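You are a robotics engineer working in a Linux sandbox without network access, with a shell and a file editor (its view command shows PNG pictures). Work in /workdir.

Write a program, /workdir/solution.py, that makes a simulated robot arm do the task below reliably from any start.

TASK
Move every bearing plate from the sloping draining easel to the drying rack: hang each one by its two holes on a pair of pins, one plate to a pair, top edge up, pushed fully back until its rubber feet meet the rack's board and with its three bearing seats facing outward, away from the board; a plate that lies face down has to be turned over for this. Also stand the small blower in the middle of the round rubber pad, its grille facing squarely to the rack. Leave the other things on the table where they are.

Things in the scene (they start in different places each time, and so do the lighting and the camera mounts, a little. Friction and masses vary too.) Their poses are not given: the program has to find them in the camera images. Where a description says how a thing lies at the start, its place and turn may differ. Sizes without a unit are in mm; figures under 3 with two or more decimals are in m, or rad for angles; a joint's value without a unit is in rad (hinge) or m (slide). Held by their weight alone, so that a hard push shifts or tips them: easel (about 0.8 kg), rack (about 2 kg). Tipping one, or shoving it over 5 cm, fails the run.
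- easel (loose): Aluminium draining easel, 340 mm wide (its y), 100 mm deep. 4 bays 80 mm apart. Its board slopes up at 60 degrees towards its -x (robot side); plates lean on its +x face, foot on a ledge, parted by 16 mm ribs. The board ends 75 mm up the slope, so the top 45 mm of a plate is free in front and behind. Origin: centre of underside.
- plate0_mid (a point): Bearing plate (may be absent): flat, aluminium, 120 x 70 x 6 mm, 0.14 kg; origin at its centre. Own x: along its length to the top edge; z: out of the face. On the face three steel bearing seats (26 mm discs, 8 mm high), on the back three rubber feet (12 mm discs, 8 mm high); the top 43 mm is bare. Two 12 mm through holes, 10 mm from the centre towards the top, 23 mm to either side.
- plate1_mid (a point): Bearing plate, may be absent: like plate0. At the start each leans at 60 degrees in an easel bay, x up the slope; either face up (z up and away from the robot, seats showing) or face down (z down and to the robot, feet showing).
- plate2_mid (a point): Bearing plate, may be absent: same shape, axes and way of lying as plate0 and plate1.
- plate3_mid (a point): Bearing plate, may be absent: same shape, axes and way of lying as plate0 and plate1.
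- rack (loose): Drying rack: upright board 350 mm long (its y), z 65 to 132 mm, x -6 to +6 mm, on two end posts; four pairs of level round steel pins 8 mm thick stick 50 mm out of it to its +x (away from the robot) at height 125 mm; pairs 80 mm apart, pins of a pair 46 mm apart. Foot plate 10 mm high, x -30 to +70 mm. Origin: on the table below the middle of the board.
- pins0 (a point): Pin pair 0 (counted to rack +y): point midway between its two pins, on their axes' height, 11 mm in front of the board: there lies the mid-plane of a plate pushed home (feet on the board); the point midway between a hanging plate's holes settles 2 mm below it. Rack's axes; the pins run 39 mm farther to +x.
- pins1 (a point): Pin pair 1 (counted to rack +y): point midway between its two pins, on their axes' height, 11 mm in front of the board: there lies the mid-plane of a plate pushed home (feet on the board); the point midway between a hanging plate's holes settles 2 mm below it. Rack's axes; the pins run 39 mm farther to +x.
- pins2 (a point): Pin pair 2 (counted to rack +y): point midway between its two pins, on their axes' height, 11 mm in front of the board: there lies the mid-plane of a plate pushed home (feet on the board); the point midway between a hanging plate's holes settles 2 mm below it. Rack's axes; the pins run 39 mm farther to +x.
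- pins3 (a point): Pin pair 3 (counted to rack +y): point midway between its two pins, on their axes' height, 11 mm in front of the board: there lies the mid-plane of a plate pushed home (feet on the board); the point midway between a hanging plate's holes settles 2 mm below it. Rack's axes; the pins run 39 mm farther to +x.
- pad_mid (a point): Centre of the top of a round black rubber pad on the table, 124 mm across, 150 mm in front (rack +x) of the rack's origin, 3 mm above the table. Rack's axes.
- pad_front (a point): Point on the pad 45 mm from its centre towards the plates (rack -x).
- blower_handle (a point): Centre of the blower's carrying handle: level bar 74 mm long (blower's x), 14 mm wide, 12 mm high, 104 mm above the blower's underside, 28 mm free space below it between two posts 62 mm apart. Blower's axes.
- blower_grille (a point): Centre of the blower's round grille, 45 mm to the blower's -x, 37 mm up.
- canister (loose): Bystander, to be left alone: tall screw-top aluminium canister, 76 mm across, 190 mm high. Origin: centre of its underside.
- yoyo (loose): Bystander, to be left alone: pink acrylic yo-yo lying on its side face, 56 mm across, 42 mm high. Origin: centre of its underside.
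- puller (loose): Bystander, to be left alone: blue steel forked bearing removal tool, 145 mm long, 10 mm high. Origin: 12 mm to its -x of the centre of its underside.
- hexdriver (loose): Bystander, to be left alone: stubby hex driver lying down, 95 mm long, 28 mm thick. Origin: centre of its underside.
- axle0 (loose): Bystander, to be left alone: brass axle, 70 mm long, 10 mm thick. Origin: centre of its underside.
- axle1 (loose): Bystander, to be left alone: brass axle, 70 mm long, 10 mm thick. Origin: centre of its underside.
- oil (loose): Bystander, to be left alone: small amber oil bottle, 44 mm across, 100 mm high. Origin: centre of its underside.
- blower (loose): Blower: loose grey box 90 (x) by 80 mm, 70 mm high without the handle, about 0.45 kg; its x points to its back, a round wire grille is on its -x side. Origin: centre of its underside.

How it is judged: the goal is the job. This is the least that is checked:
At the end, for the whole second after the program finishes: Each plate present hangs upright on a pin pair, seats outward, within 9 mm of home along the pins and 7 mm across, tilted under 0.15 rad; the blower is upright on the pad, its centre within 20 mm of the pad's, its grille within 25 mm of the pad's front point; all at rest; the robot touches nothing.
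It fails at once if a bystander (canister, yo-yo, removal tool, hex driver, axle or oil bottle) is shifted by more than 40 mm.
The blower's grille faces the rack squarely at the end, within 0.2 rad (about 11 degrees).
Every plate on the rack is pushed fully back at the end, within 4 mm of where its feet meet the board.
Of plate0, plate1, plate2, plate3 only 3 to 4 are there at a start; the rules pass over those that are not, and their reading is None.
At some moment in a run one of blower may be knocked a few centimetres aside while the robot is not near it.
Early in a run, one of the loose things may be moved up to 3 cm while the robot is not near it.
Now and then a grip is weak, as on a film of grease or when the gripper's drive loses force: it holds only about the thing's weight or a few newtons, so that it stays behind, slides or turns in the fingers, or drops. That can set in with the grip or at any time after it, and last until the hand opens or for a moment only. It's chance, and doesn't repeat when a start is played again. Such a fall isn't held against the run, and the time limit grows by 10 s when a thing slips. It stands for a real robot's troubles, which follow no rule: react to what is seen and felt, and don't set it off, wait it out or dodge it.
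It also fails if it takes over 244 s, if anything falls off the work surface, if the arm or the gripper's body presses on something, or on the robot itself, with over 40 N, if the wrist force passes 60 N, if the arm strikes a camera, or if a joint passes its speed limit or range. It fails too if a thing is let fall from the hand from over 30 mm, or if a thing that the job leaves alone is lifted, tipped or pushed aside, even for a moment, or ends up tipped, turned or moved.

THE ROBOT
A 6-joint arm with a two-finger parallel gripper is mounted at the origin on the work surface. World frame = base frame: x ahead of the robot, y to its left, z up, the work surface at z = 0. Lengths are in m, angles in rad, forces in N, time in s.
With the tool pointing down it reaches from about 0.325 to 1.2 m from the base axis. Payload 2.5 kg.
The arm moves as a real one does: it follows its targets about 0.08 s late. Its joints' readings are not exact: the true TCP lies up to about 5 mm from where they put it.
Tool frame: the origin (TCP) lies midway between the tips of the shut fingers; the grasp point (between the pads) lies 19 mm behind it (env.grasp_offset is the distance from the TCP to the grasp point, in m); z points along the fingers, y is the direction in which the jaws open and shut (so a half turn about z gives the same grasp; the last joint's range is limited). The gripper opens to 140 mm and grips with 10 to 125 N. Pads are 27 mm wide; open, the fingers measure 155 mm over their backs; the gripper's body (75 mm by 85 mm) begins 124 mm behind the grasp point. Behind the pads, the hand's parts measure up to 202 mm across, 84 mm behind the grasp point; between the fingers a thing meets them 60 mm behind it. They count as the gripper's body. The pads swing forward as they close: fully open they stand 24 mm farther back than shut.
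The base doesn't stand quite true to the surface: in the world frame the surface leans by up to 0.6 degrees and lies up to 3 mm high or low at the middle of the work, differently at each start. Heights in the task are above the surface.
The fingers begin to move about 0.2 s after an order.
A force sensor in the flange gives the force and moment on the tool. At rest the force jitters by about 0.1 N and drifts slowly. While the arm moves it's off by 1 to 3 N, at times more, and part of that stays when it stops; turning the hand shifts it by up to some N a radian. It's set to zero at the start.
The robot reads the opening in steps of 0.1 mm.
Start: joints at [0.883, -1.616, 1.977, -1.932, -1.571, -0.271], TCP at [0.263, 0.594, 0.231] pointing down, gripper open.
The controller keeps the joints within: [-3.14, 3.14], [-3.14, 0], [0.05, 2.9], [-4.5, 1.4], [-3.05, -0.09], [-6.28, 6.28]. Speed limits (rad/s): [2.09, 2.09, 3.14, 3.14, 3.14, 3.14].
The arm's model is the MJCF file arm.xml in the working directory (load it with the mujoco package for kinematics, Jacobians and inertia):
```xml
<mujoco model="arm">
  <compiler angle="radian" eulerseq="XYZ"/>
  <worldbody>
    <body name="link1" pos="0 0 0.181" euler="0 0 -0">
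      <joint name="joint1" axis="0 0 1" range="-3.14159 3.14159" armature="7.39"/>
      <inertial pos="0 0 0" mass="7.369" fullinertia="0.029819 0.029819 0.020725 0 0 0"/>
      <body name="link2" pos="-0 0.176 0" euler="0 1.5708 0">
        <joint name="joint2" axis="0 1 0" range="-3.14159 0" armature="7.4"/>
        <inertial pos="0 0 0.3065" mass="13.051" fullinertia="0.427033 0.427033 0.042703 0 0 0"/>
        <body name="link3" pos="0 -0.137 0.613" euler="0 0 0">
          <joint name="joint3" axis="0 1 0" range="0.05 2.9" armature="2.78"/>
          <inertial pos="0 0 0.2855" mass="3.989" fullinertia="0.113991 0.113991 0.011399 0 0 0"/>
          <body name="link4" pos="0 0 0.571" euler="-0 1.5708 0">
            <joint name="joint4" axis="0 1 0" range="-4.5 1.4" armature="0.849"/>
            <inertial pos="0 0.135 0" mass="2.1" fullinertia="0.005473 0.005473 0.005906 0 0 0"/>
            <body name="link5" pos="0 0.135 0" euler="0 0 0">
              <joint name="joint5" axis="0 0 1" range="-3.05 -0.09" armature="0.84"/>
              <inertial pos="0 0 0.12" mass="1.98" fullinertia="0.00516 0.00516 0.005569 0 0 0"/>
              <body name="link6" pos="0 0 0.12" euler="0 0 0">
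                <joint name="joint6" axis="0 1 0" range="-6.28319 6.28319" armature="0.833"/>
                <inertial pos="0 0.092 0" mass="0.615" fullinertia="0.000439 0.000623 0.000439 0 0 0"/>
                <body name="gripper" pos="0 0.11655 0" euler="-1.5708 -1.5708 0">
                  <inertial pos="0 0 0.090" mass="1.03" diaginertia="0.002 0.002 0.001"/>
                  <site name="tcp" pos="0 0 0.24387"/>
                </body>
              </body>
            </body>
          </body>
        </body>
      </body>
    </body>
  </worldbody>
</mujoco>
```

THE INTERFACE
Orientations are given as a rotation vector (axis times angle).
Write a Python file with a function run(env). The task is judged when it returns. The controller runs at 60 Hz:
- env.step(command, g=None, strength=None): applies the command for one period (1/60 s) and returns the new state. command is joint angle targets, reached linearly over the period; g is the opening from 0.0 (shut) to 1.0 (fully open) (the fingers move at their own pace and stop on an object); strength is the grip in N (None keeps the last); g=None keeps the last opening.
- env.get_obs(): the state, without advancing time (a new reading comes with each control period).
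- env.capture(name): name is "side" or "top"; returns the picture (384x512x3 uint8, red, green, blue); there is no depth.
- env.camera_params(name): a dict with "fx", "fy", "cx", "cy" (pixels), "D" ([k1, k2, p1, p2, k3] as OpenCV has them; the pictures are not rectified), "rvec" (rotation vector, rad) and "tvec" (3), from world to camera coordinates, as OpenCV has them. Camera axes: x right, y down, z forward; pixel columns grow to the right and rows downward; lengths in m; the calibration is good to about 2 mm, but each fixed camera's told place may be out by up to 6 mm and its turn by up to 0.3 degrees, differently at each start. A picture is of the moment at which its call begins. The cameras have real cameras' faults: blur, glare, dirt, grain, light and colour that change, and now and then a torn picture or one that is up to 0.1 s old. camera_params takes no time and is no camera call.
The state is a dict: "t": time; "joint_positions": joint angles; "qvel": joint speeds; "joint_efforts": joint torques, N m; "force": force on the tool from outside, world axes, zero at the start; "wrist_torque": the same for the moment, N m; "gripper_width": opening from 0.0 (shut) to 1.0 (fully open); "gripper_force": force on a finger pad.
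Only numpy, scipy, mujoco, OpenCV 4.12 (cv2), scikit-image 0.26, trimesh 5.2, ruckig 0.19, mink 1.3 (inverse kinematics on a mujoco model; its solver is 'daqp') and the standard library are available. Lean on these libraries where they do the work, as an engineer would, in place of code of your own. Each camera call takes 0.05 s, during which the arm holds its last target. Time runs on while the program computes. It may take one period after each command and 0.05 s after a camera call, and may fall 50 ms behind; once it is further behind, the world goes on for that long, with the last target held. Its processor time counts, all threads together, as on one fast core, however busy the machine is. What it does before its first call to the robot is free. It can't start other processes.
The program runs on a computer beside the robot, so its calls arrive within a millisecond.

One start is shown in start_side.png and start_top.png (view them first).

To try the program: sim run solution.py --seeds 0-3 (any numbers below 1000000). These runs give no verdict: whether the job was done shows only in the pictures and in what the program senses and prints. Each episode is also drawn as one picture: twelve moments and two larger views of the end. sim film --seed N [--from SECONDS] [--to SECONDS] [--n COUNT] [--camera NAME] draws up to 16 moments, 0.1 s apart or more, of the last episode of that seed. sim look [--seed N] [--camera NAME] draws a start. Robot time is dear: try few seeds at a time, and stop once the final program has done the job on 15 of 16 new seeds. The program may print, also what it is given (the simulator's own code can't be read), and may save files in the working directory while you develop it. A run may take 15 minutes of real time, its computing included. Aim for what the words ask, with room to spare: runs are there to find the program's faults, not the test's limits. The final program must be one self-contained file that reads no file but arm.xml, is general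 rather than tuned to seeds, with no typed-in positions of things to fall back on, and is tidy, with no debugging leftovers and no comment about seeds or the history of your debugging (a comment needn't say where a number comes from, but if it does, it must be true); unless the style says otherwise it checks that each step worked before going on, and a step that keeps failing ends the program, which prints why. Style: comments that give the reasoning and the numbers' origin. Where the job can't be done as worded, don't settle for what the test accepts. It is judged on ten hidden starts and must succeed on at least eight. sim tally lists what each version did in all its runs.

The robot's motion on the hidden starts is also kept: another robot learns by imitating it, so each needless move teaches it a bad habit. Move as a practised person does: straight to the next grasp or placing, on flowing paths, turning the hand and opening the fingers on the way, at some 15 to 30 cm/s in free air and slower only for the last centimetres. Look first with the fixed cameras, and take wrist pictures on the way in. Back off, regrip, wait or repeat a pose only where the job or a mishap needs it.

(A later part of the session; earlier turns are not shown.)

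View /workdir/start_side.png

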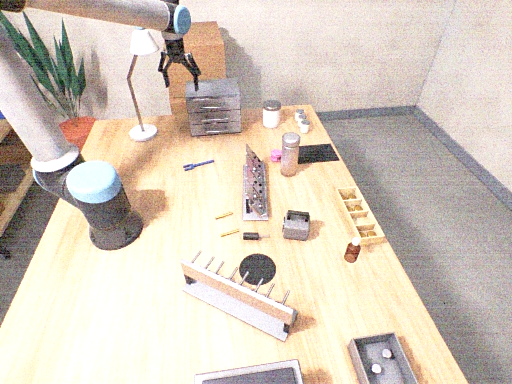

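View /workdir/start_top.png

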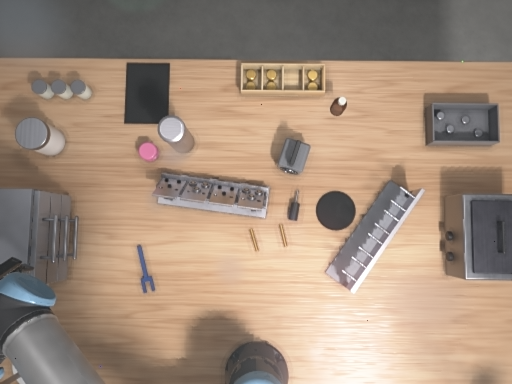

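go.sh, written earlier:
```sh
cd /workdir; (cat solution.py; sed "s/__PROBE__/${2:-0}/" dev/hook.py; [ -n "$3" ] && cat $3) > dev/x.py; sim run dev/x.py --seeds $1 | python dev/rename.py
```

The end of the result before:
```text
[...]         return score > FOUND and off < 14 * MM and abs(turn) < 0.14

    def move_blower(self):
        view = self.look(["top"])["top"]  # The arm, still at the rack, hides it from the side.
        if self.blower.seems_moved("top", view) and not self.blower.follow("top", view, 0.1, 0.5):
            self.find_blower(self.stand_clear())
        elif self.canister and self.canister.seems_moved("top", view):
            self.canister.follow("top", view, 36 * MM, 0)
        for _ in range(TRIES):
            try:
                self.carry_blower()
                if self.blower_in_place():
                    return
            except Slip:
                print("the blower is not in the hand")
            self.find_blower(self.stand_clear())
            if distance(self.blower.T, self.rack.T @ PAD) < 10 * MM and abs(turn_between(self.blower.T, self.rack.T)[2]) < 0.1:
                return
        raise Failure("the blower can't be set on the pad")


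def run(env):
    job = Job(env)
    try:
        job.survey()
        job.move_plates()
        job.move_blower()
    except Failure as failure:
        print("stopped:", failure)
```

```bash
cd /workdir && sed -n 912,972p solution.py; cat dev/hook.py; cat dev/t25.py; cat dev/t14.py; cat dev/t12.py; cat dev/ed.py dev/go.sh
```

```bash
cd /workdir && ls . dev data | head -150; sim tally | tail -40
```

```text

    def sight_plate(self):
        """Measure the held plate against the pins with the one camera, so that its errors cancel.

        Tells whether the plate's feet face the rack and were found.
        """
        self.arm.hold(0.15)  # The arm's lag, and pictures may be 0.1 s old.
        view = self.look(["side"])["side"]
        # Hung plates blur the board's edge, so the fit made while the rack is bare is kept.
        if self.pins_seen is None or len(self.free_pairs) == len(ROW):
            self.pins_seen = refine(self.rack.shape, view, self.rack.seen["side"], (0.02, 0.02, 0.005, 0.004, 0.004, 0.1))
        tool = self.arm.tcp()
        expected = self.pins_seen @ pose(self.aim.offset * MM) @ inv(self.rack.T) @ tool @ self.grip
        fit, spots, match = match_feet(view, expected, plane_grid((-20, 20), (-20, 20), 2))
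        if match < 0.88:  # It may have slid or turned in the fingers.
            turns = itertools.product(np.arange(-0.7, 0.71, 0.1), (-0.2, -0.1, 0, 0.1, 0.2))
            wide = match_feet(view, expected, plane_grid((-30, 24), (-24, 24), 2), turns)
            fit, spots, match = max((fit, spots, match), wide, key=lambda result: result[2])
        if match < FEET_SEEN:
            return False

        def misfit(x):
            return (view.cam.project(apply(expected @ in_fingers(*x), FEET)) - spots).ravel()

        # Turns within the noise of the feet's places are dropped: the easel squares a plate better than that.
        fit = least_squares(misfit, fit).x
        free = np.array([True, True, abs(fit[2]) > 0.04, abs(fit[3]) > 0.07])
        fit = least_squares(lambda x: misfit(x * free), fit).x * free
        seen = apply(inv(self.pins_seen) @ expected @ in_fingers(*fit), (HOLES * MM, 0, 0)) / MM
        sight = unit(seen - apply(inv(self.pins_seen), view.cam.eye) / MM)
        if free[2:].any() or self.arm.weakened or not self.aim.expects(sight, seen - self.holes(tool)):
            print("the plate may have shifted in the fingers")
            self.grip, self.shifted, self.arm.weakened = self.grip @ in_fingers(*fit), True, False
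            self.aim.doubt(1, 5, 5)
        self.aim.sighted(sight, seen - self.holes(tool))
        return True

    def show_feet(self, pair):
        """Sight the plate; failing that from higher up (dirt on the lens), then with its other side."""
        for turn_over, z in ((False, SIGHT_Z), (False, 230), (True, 230), (False, SIGHT_Z)):
            if turn_over:
                print("no feet face the rack; turning the plate over")
                quarter = self.arm.target @ flat(0, 0, -np.sign(self.arm.commanded.q[5]) * np.pi / 2)
                self.grip = self.grip @ TURN_OVER
                self.aim.doubt(0.5, 10, 0)
                self.go((quarter, NEAR, 0.05), (self.tool_for(SIGHT_X, pair, z), NEAR, 0))
            goal = self.tool_for(SIGHT_X, pair, z)
            if distance(goal, self.arm.target) > 2 * MM:
                self.go((goal, NEAR, 0))
            if self.sight_plate():
                if z == SIGHT_Z:
                    return
                self.go((self.tool_for(SIGHT_X, pair, SIGHT_Z), NEAR, 0))
                self.sight_plate()
                return
        raise Failure("the held plate's feet are not to be seen")

    def push_on(self, pair, aside=0.0):
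        """Try to thread the plate and push it until its feet meet the board. Tells whether it is home.

        The rack was seen to skid at about 4 N, so the hand goes at 1 cm/s and stops at 1.5 N wherever

# ---- development wrapper
import pickle,time,traceback
PROBE=__PROBE__
LOG=dict(steps=[],pics=[],ev=[]);TAG=['']
def wrap(cls,name,show=True):
    if not hasattr(cls,name): return
    f=getattr(cls,name)
    def g(self,*a,**k):
        old=TAG[0];TAG[0]=name
        try:
            r=f(self,*a,**k)
        except Slip:
            print(f'{JOB.arm.obs["t"]:.1f} SLIP in {name}',JOB.arm.tcp()[:3,3].round(3)); raise
        finally: TAG[0]=old
        LOG['ev'].append(dict(name=name,t=JOB.arm.obs['t'],args=[x for x in a if np.isscalar(x)],r=r if np.isscalar(r) else None,tcp=JOB.arm.tcp(),grip=JOB.grip,aim=JOB.aim.state.copy(),rack=dict(JOB.rack.seen),R=JOB.rack.T,npic=len(LOG['pics']),free=list(JOB.free_pairs)))
        if show: print(f'{JOB.arm.obs["t"]:.1f} {name}',[x for x in a if np.isscalar(x)],r if np.isscalar(r) else '', 'aim',JOB.aim.state.round(1),'w%.1f'%(JOB.arm.width()*1e3))
        return r
    setattr(cls,name,g)
for n in('survey','pick_plate','sight_plate','push_on','feel_height','move_blower','find_fallen','return_fallen'): wrap(Job,n)
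for n in('carry_plate','hang_plate'): wrap(Job,n,False)
for n in('grasp','release'): wrap(Arm,n,False)
_step=Arm.step
def step(self,*a,**k):
    try:_step(self,*a,**k)
    finally: LOG['steps'].append((TAG[0],self.obs,self.target))
Arm.step=step
class Env:
    def __init__(s,e): s.e=e
    def __getattr__(s,n): return getattr(s.e,n)
    def capture(s,n):
        im=s.e.capture(n); LOG['pics'].append((TAG[0],n,im,JOB.arm.obs)); return im
_init=Job.__init__
def init(self,env):
    global JOB; JOB=self; _init(self,env)
Job.__init__=init
if PROBE:
    _hang=Job.hang_plate
    def hang(self,pair):
        _hang(self,pair); A=self.arm; TAG[0]='probe'
        X,Y,Z=self.rack.T[:3,:3].T; x=self.holes(A.tcp())[0]
        C=pose(X*.03)@A.target; A.move((C,.04,0))
        for d in(Z,Y,Z):
            pp=[]
            for s in(1,-1):
                A.hold(.15); p=A.feel(s*d,.006,1.3,lambda g:.004) if 0 else None
                z=A.force(6)
                for i in range(100):
                    A.step(pose(s*d*.005*DT)@A.target)
                    if (z-A.force(2))@(s*d)>1.5: break
                pp.append((A.tcp()-C)[:3,3]@d); A.move((C,.02,0))
            C=pose(d*np.mean(pp))@C; A.move((C,.02,0))
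        A.hold(.15); h=self.holes(A.tcp()); tr=np.array([HOME_X-x,pair-h[1],PIN_Z-h[2]])
        print('   TRUTH',tr.round(1),'range',round((pp[0]-pp[1])*1e3,1)); LOG['ev'].append(dict(name='truth',off=tr))
        A.feel(-X,.04)
    Job.hang_plate=hang
_run=run
def run(env):
    LOG['par']={n:env.camera_params(n) for n in('top','side')}
    try: _run(Env(env))
    except BaseException: print(traceback.format_exc()[-500:])
    finally:
        k=time.time_ns(); print('FILE',k); pickle.dump(LOG,open(f'data/r_{k}.pkl','wb'))
_follow=Thing.follow
def follow(self,*a):
    b=self.T; r=_follow(self,*a); print('   follow',[n for n in('rack','easel','blower') if getattr(JOB,n) is self],((self.T-b)[:2,3]*1e3).round(1),round(yaw_of(self.T)-yaw_of(b),3),r); return r
Thing.follow=follow
_run0=_run
def _run(env):
    _run0(env); J=JOB; TAG[0]='verdict'; print('END t',round(J.arm.obs['t'],1))
    J.arm.held_width=None
    V=J.stand_clear(); v=V['top']; R=refine(rack_shape([]),v,J.rack.seen['top'])
    g=R@PAD@pose((0,0,.003)); B=refine(blower_shape(),v,search(blower_shape(),v,g,.03,.3)[1]); d=inv(g)@B
    print('VERDICT blower',(d[:2,3]*1e3).round(1),round(yaw_of(d),3))
_inf=in_fingers
_sp=Job.sight_plate
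def sp(self):
    g=self.grip; w=self.arm.weakened; r=_sp(self)
    if g is not self.grip: d=inv(g)@self.grip; print('   shift',(d[:3,3]*1e3).round(1),cv2.Rodrigues(d[:3,:3])[0].ravel().round(3),'weak',w)
    return r
Job.sight_plate=sp
from t12 import *
import os;os.chdir('/workdir')
no=np.zeros((0,4))
L=pickle.load(open('data/r_21.pkl','rb'));cam=Camera(L['par']['side']);r=[]
for e in [e for e in L['ev'] if e['name']=='sight_plate'][-5:]:
    V=View(cam,[p[2] for p in L['pics'][e['npic']-3:e['npic']]],no);ex=e['rack']['side']@pose(e['aim'][:3]*MM)@inv(e['R'])@e['tcp']@e['grip']
    print(match_feet(V,ex,plane_grid((-20,20),(-20,20),2))[::2])
    u,v=cam.project(ex[:3,3]).astype(int);r.append(zoom(cv2.remap(L['pics'][e['npic']-1][2],*cam.maps,1),u-30,v-30,u+30,v+30,6))
rows=[np.hstack(r)]
def draw(v,sh,T,im,col=(0,255,0)):
    u,w=v.cam.project(apply(T,(0,0,.05))).astype(int);im=zoom(cv2.remap(im,*v.cam.maps,1),u-30,w-30,u+30,w+30,6);im=(im*(130/im.mean())).clip(0,255).astype(np.uint8)
    for p in v.cam.project(apply(T,sh.seen(T,v)))[:,::2].reshape(-1,2): cv2.circle(im,tuple(((p-(u-30,w-30)+.5)*6).astype(int).tolist()),1,col,-1)
    return im
for s in(19,24,13,25):
    L=pickle.load(open(f'data/r_{s}.pkl','rb'));cam={n:Camera(L['par'][n]) for n in L['par']}
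    g=[x for x in L['ev'] if x['name']=='grasp'][-1]['tcp']@pose((0,0,-.015));G=flat(*g[:2,3],yaw_of(g))
    if abs(yaw_of(G))>1.6:G=G@HALF_TURN
    r=[];P=[p for p in L['pics'] if p[0]=='move_blower'];B=[p for p in L['pics'] if p[0]=='survey']
    V0={n:View(cam[n],[p[2] for p in B if p[1]==n],no) for n in cam}
    B0=Thing(blower_shape(),V0,[T@flat(0,0,a) for T in patches(cam['top'],V0['top'].greyness(),(.09,.08),.06,12) if distance(T,G)<.12 for a in(0,np.pi/2)],.3)
    print(s,'first',[(T[:2,3]*1e3,round(yaw_of(T),2)) for T in B0.seen.values()],'rack diff',(L['ev'][0]['rack']['side']-L['ev'][0]['rack']['top'])[:2,3]*1e3)
    for n in cam: r.append(draw(V0[n],blower_shape(),B0.seen[n],[p[2] for p in B if p[1]==n][0]))
    for n,p in(('top',P[0]),('side',[p for p in P if p[1]=='side'][0 if s!=13 else 1])):
        v=View(cam[n],[p[2]],no);sc,T=search(blower_shape(),v,G,.021,.3);T=refine(blower_shape(),v,T);r.append(draw(v,blower_shape(),T,p[2]));print('  ',n,T[:2,3]*1e3,round(yaw_of(T),2),sc)
    p=[p for p in L['pics'] if p[1]=='top'][-1];v=View(cam['top'],[p[2]],no);T=L['ev'][-1]['rack']['top']@PAD
    r.append(draw(v,blower_shape(),T,p[2]));rows.append(np.hstack(r))
cv2.imwrite('/tmp/a.png',np.vstack(rows))
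import sys; sys.path.insert(0,'/workdir')
from solution import *
import solution
from common import *
import time,os
os.chdir('/workdir')
lab='DUDU UDUD UDUD DDUU UUDE UDDU UUDE DUDU UDUD UDDU UDDU DDUU DDEU UDUD DDUU DUDU UDUD UUDD UDDU DUUE UDUD UDUD UUDD DDUU'.split()
class Env:
    def __init__(s,d): s.d=d;s.k={'top':0,'side':0}
    def get_obs(s): return s.d['obs']
    def camera_params(s,n): return s.d['par'][n]
    def capture(s,n): s.k[n]+=1; return s.d[n][s.k[n]-1]
F={k:[] for k in 'DUE'}
for s in range(24):
    J=Job(Env(load(s)));t=time.process_time();J.survey();t=time.process_time()-t
    got=''.join('E' if b not in J.plates else 'UD'[int(J.plates[b][2,2]<0)] for b in ROW)
    one={n:View(J.cams[n],[load(s)[n][3]],J.arm.balls()) for n in J.cams}
    print(s,got==lab[s],np.round([x.score for x in(J.rack,J.easel,J.blower)],2),round(np.degrees(yaw_of(J.blower.T))),round(t,2),J.canister and (round(float(J.canister.score),2),J.canister.T[:2,3].round(3).tolist()),[bool(x.seems_moved(ns[0],one[ns[0]])) for x,ns in((J.rack,['side']),(J.easel,['top']),(J.blower,['side']),(J.blower,['top']))])
    for b,l in zip(ROW,lab[s]):
        P=J.easel.seen['top']@leaning(b);v=J.first_view
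        F[l].append((match_feet(v, P @ TURN_OVER, plane_grid((-4, 12), (-6, 6), 1))[2],relief(v, P @ pose((-16 * MM, 0, 5 * MM)), 28, 20)))
for k in F: print(k,np.sort(np.array(F[k]),0).T.round(3)[:,[0,1,2,3,-4,-3,-2,-1]])
import sys; sys.path.insert(0,'/workdir')
from solution import *
from common import *
np.set_printoptions(linewidth=200,suppress=True,precision=1)
def cases(seeds):
  for s in seeds:
    L=pickle.load(open(f'../data/r_{s}.pkl','rb'));cam=Camera(L['par']['side']);ev=None
    for e in L['ev']:
        if e['name']=='sight_plate': ev=e
        if e['name']=='truth':
            V=View(cam,[p[2] for p in L['pics'][ev['npic']-3:ev['npic']]],np.zeros((0,4)))
            h=apply(inv(ev['R'])@ev['tcp']@ev['grip'],(.01,0,0))/MM+e['off']
            yield s,V,ev,h
if __name__=='__main__':
  out=[]
  for s,V,ev,h in cases(range(4)):
    sh=rack_shape(ev['free']);rack=refine(sh,V,ev['rack']['side'],(0.02, 0.02, 0.005, 0.004, 0.004, 0.1))
    P=rack@hanging(*h); _,sp,m=match_feet(V,P,plane_grid((-4,4),(-4,4),1))
    uv=V.cam.project(apply(P,FEET)); J=np.array([V.cam.project(apply(P,FEET+d))[0]-uv[0] for d in np.eye(3)[:2]*MM]).T
    print(s,h,round(m,2),'feet dz,dy',(np.linalg.solve(J,(sp-uv).T).T*(1,-1)).ravel(),'rack',rack[:3,3]*1e3,np.degrees(turn_between(ev['R'],rack)).round(2).tolist())
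    u,v=uv.mean(0).astype(int);k=8
    im=cv2.resize((V.lum[v-25:v+35,u-35:u+25]*120).clip(0,255).astype(np.uint8),None,fx=k,fy=k,interpolation=cv2.INTER_CUBIC)[...,None].repeat(3,2)
    for p in np.r_[V.cam.project(apply(rack,sh.seen(rack,V)))[:,::2].reshape(-1,2),uv,V.cam.project(apply(P,np.array([(x,y,-3) for x in(-60,60) for y in(-35,35)]+[(10,23,-3),(10,-23,-3)])*MM))]: cv2.circle(im,tuple(((p-(u-35,v-25)+.5)*k).astype(int).tolist()),1,(0,255,0),-1)
    out.append(im)
  cv2.imwrite('/tmp/a.png',np.vstack([np.hstack(out[i*4:i*4+4]) for i in range(4)]))
s=open('/workdir/solution.py').read()
def rep(a,b):
    global s
    assert s.count(a)==1,(a,s.count(a)); s=s.replace(a,b)
def between(a,b,new):
    global s
    i=s.index(a); j=s.index(b,i) if b else len(s); s=s[:i]+new+s[j:]
def save(): open('/workdir/solution.py','w').write(s)
cd /workdir; (cat solution.py; sed "s/__PROBE__/${2:-0}/" dev/hook.py; [ -n "$3" ] && cat $3) > dev/x.py; sim run dev/x.py --seeds $1 | python dev/rename.py
```

```text
.:
arm.xml
data
dev
pics
solution.py
start_side.png
start_top.png

data:
e_15.pkl
p_0.pkl
p_1.pkl
p_10.pkl
p_11.pkl
p_12.pkl
p_13.pkl
p_14.pkl
p_15.pkl
p_16.pkl
p_17.pkl
p_18.pkl
p_19.pkl
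p_2.pkl
p_20.pkl
p_21.pkl
p_22.pkl
p_23.pkl
p_3.pkl
p_4.pkl
p_5.pkl
p_6.pkl
p_7.pkl
p_8.pkl
p_9.pkl
r_0.pkl
r_1.pkl
r_10.pkl
r_11.pkl
r_12.pkl
r_13.pkl
r_14.pkl
r_16.pkl
r_17.pkl
r_18.pkl
r_19.pkl
r_2.pkl
r_20.pkl
r_21.pkl
r_22.pkl
r_23.pkl
r_24.pkl
r_25.pkl
r_3.pkl
r_4.pkl
r_5.pkl
r_6.pkl
r_7.pkl
r_8.pkl
r_9.pkl

dev:
common.py
drop.py
ed.py
exp1.py
go.sh
hook.py
mot.py
probe.py
rename.py
t1.py
t10.py
t11.py
t12.py
t13.py
t14.py
t15.py
t16.py
t17.py
t18.py
t19.py
t2.py
t20.py
t21.py
t22.py
t23.py
t24.py
t25.py
t26.py
t3.py
t4.py
t5.py
t6.py
t7.py
t8.py
t9.py
vis.py
x.py
version 1, dev/probe.py: 4 runs, on seeds 0-3; peak wrist force 0 N, highest fall 0 mm, largest shift of a thing to be left alone 0 mm
version 2, dev/probe.py: 24 runs, on seeds 0-23; peak wrist force 0 N, highest fall 0 mm, largest shift of a thing to be left alone 0 mm
version 3, dev/x.py: 1 runs, on seeds 15; peak wrist force 4 N, highest fall 0 mm, largest shift of a thing to be left alone 2 mm
version 4, dev/x.py: 4 runs, on seeds 0-3; peak wrist force 17 N, highest fall 0 mm, largest shift of a thing to be left alone 156 mm
version 5, dev/x.py: 8 runs, on seeds 4-11; peak wrist force 11 N, highest fall 0 mm, largest shift of a thing to be left alone 141 mm
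version 6, dev/x.py: 8 runs, on seeds 4-5,9,11-14,16; peak wrist force 10 N, highest fall 0 mm, largest shift of a thing to be left alone 33 mm
version 7, dev/x.py: 6 runs, on seeds 4,6,10,12,19-20; peak wrist force 14 N, highest fall 157 mm, largest shift of a thing to be left alone 141 mm
version 8, dev/x.py: 4 runs, on seeds 3,10,19,22; peak wrist force 70 N, highest fall 98 mm, largest shift of a thing to be left alone 141 mm
version 9, dev/x.py: 8 runs, on seeds 3,17-19,21,23-25; peak wrist force 13 N, highest fall 53 mm, largest shift of a thing to be left alone 26 mm
The program as it stands hasn't run.
```

```bash
cd /workdir && cat dev/rename.py; sim --help; sim tally --help; ls pics | head -80; cat dev/common.py
```

```bash
cd /workdir && cat > dev/t27.py <<'E'
import pickle,cv2,numpy as np,sys
rows=[]
for s in sys.argv[1:]:
    L=pickle.load(open(f'/workdir/data/r_{s}.pkl','rb'))
    T=[p for p in L['pics'] if p[1]=='top'];print(s,[(p[0],round(p[3]['t'],1)) for p in T])
    rows.append(np.hstack([cv2.resize((p[2]*(120/p[2].mean())).clip(0,255).astype(np.uint8)[...,::-1],None,fx=1.5,fy=1.5) for p in (T[0],T[-1])]))
cv2.imwrite('/tmp/a.png',np.vstack(rows))
E
python dev/t27.py 10 0 1 2
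```

View /tmp/a.png

```text
import sys,re,os,glob
s=None
for l in sys.stdin:
    print(l,end='')
    m=re.match(r'seed (\d+)',l)
    if m: s=int(m[1])
    m=re.search(r'FILE (\d+)',l)
    if m:
        for f in glob.glob(f'data/*_{m[1]}.pkl'): os.rename(f,f.replace(m[1],str(s)))
usage: sim [-h] {run,look,film,tally} ...

positional arguments:
  {run,look,film,tally}

options:
  -h, --help            show this help message and exit
usage: sim tally [-h] [program]

positional arguments:
  program

options:
  -h, --help  show this help message and exit
film_29_15.png
film_33_0.png
film_33_1.png
film_33_2.png
film_33_3.png
film_41_10.png
film_41_11.png
film_41_4.png
film_41_5.png
film_41_6.png
film_41_7.png
film_41_8.png
film_41_9.png
film_49_11.png
film_49_12.png
film_49_13.png
film_49_14.png
film_49_16.png
film_49_4.png
film_49_5.png
film_49_9.png
film_55_10.png
film_55_12.png
film_55_19.png
film_55_20.png
film_55_4.png
film_55_6.png
film_59_10.png
film_59_19.png
film_59_22.png
film_59_3.png
film_67_17.png
film_67_18.png
film_67_19.png
film_67_21.png
film_67_23.png
film_67_24.png
film_67_25.png
film_67_3.png
look_1.png
look_2.png
part_0_10.png
part_1_19.png
part_2_3.png
import pickle,cv2,numpy as np
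def load(s): return pickle.load(open(f'/workdir/data/p_{s}.pkl','rb'))
def mean(d,n): return np.mean(d[n],0)
def zoom(im,x0,y0,x1,y1,k=8): return cv2.resize(np.ascontiguousarray(im[y0:y1,x0:x1,::-1]).astype(np.float32),None,fx=k,fy=k,interpolation=cv2.INTER_LANCZOS4).clip(0,255).astype(np.uint8)
def plot(t,series,tags=None,W=1900,H=260):
    rows=[]
    for name,Y in series:
        Y=np.array(Y).reshape(len(t),-1); im=np.full((H,W,3),255,np.uint8); lo,hi=Y.min(),Y.max()+1e-9
        x=(np.array(t)-t[0])/(t[-1]-t[0])*(W-60)+55
        for v in np.linspace(lo,hi,6):
            y=int(H-10-(v-lo)/(hi-lo)*(H-30)); cv2.line(im,(50,y),(W,y),(225,)*3); cv2.putText(im,'%.2f'%v,(0,y+4),0,.4,(0,0,0))
        for k in range(Y.shape[1]): cv2.polylines(im,[np.c_[x,H-10-(Y[:,k]-lo)/(hi-lo)*(H-30)].astype(np.int32)],False,[(0,0,220),(0,160,0),(220,0,0)][k%3],1,cv2.LINE_AA)
        if tags is not None:
            for i in range(len(t)):
                if i==0 or tags[i]!=tags[i-1]: cv2.line(im,(int(x[i]),0),(int(x[i]),H),(150,)*3); cv2.putText(im,f'{tags[i]} {t[i]:.1f}',(int(x[i]),12),0,.4,(0,0,0))
        cv2.putText(im,name,(60,35),0,.6,(120,0,120),2); rows.append(im)
    return np.vstack(rows)
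```

```text
10 [('survey', 0.0), ('survey', 0.0), ('survey', 0.0), ('pick_plate', 2.0), ('pick_plate', 16.8), ('', 22.2), ('', 22.2), ('', 22.2), ('pick_plate', 24.5), ('pick_plate', 40.9), ('find_fallen', 57.8), ('find_fallen', 57.8), ('find_fallen', 57.8), ('pick_plate', 76.5), ('move_blower', 85.6), ('move_blower', 85.6), ('move_blower', 85.6), ('move_blower', 95.6), ('move_blower', 95.6), ('move_blower', 95.6), ('verdict', 108.5), ('verdict', 108.5), ('verdict', 108.5)]
0 [('survey', 0.0), ('survey', 0.0), ('survey', 0.0), ('pick_plate', 2.7), ('pick_plate', 22.2), ('pick_plate', 40.4), ('pick_plate', 58.7), ('move_blower', 81.9), ('move_blower', 89.9), ('move_blower', 89.9), ('move_blower', 89.9)]
1 [('survey', 0.0), ('survey', 0.0), ('survey', 0.0), ('pick_plate', 2.2), ('pick_plate', 21.6), ('pick_plate', 40.4), ('pick_plate', 58.8), ('move_blower', 75.4), ('move_blower', 82.9), ('move_blower', 82.9), ('move_blower', 82.9)]
2 [('survey', 0.0), ('survey', 0.0), ('survey', 0.0), ('pick_plate', 2.1), ('pick_plate', 23.3), ('pick_plate', 48.1), ('pick_plate', 67.9), ('move_blower', 89.4), ('move_blower', 97.5), ('move_blower', 97.5), ('move_blower', 97.5)]
```

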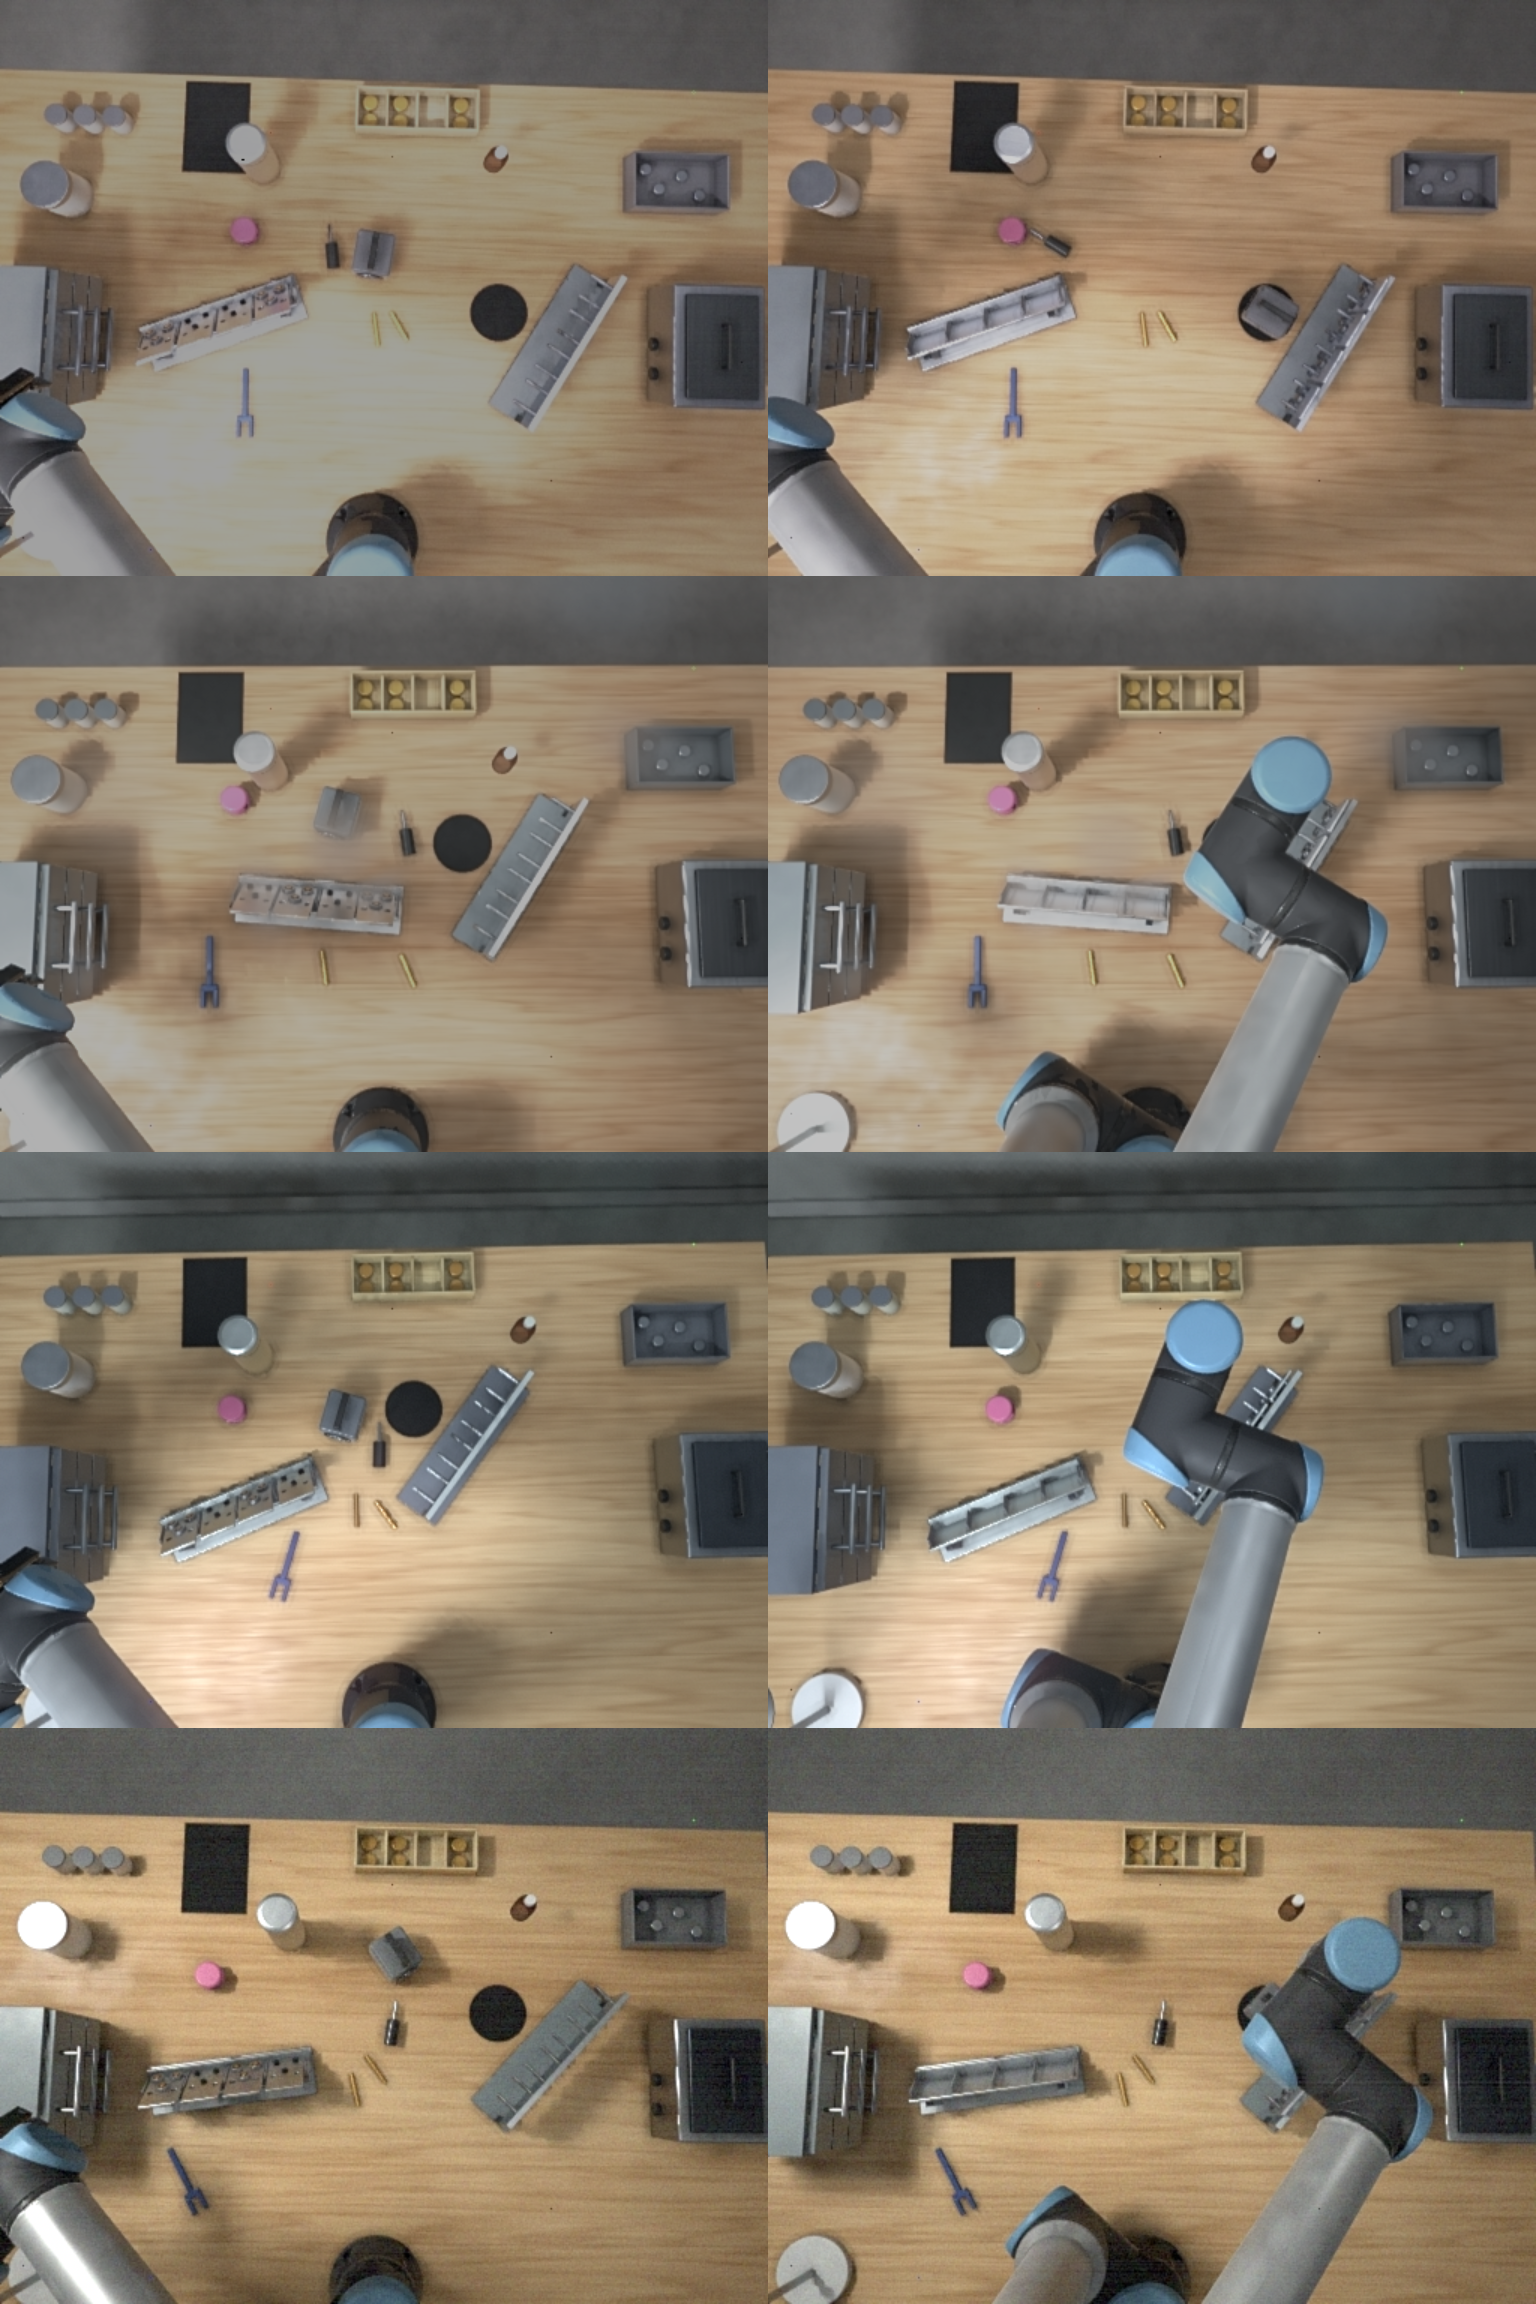

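```bash
cd /workdir && cat > dev/t28.py <<'E'
import pickle,cv2,numpy as np,sys
rows=[]
for s,(x,y) in ((10,(215,165)),(1,(255,175))):
    L=pickle.load(open(f'/workdir/data/r_{s}.pkl','rb'))
    T=[p for p in L['pics'] if p[1]=='top'];T=list({round(p[3]['t']):p for p in T}.values())[:8]
    r=[]
    for p in T:
        im=cv2.resize((p[2]*(120/p[2].mean())).clip(0,255).astype(np.uint8)[y-60:y+60,x-60:x+60,::-1],None,fx=2,fy=2);cv2.putText(im,'%d t=%.1f'%(s,p[3]['t']),(4,14),0,.5,(0,0,255));r.append(im)
    rows.append(np.hstack(r+[r[0]*0]*(8-len(r))))
cv2.imwrite('/tmp/a.png',np.vstack(rows))
E
python dev/t28.py
```

View /tmp/a.png

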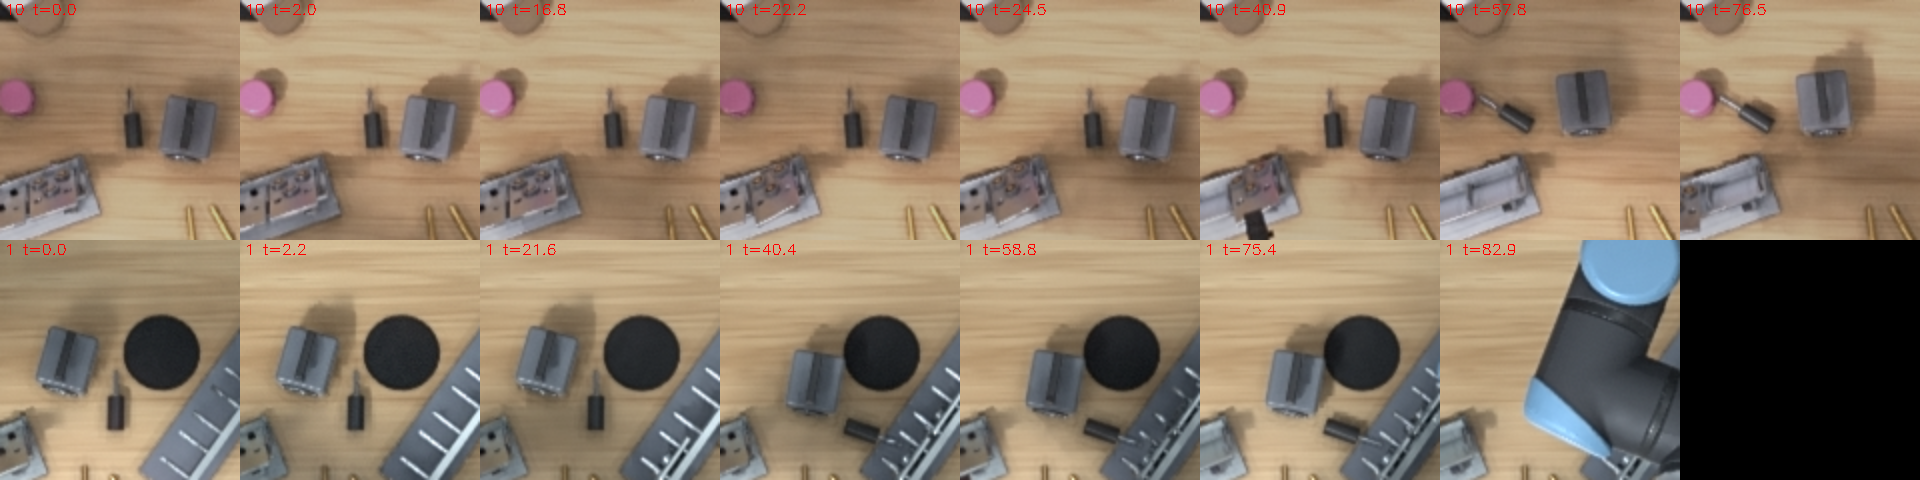

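```bash
cd /tmp/bash_jobs.$UID && grep -h -E "^seed [0-9]+" */stdout | cut -c1-330 | tail -70
```

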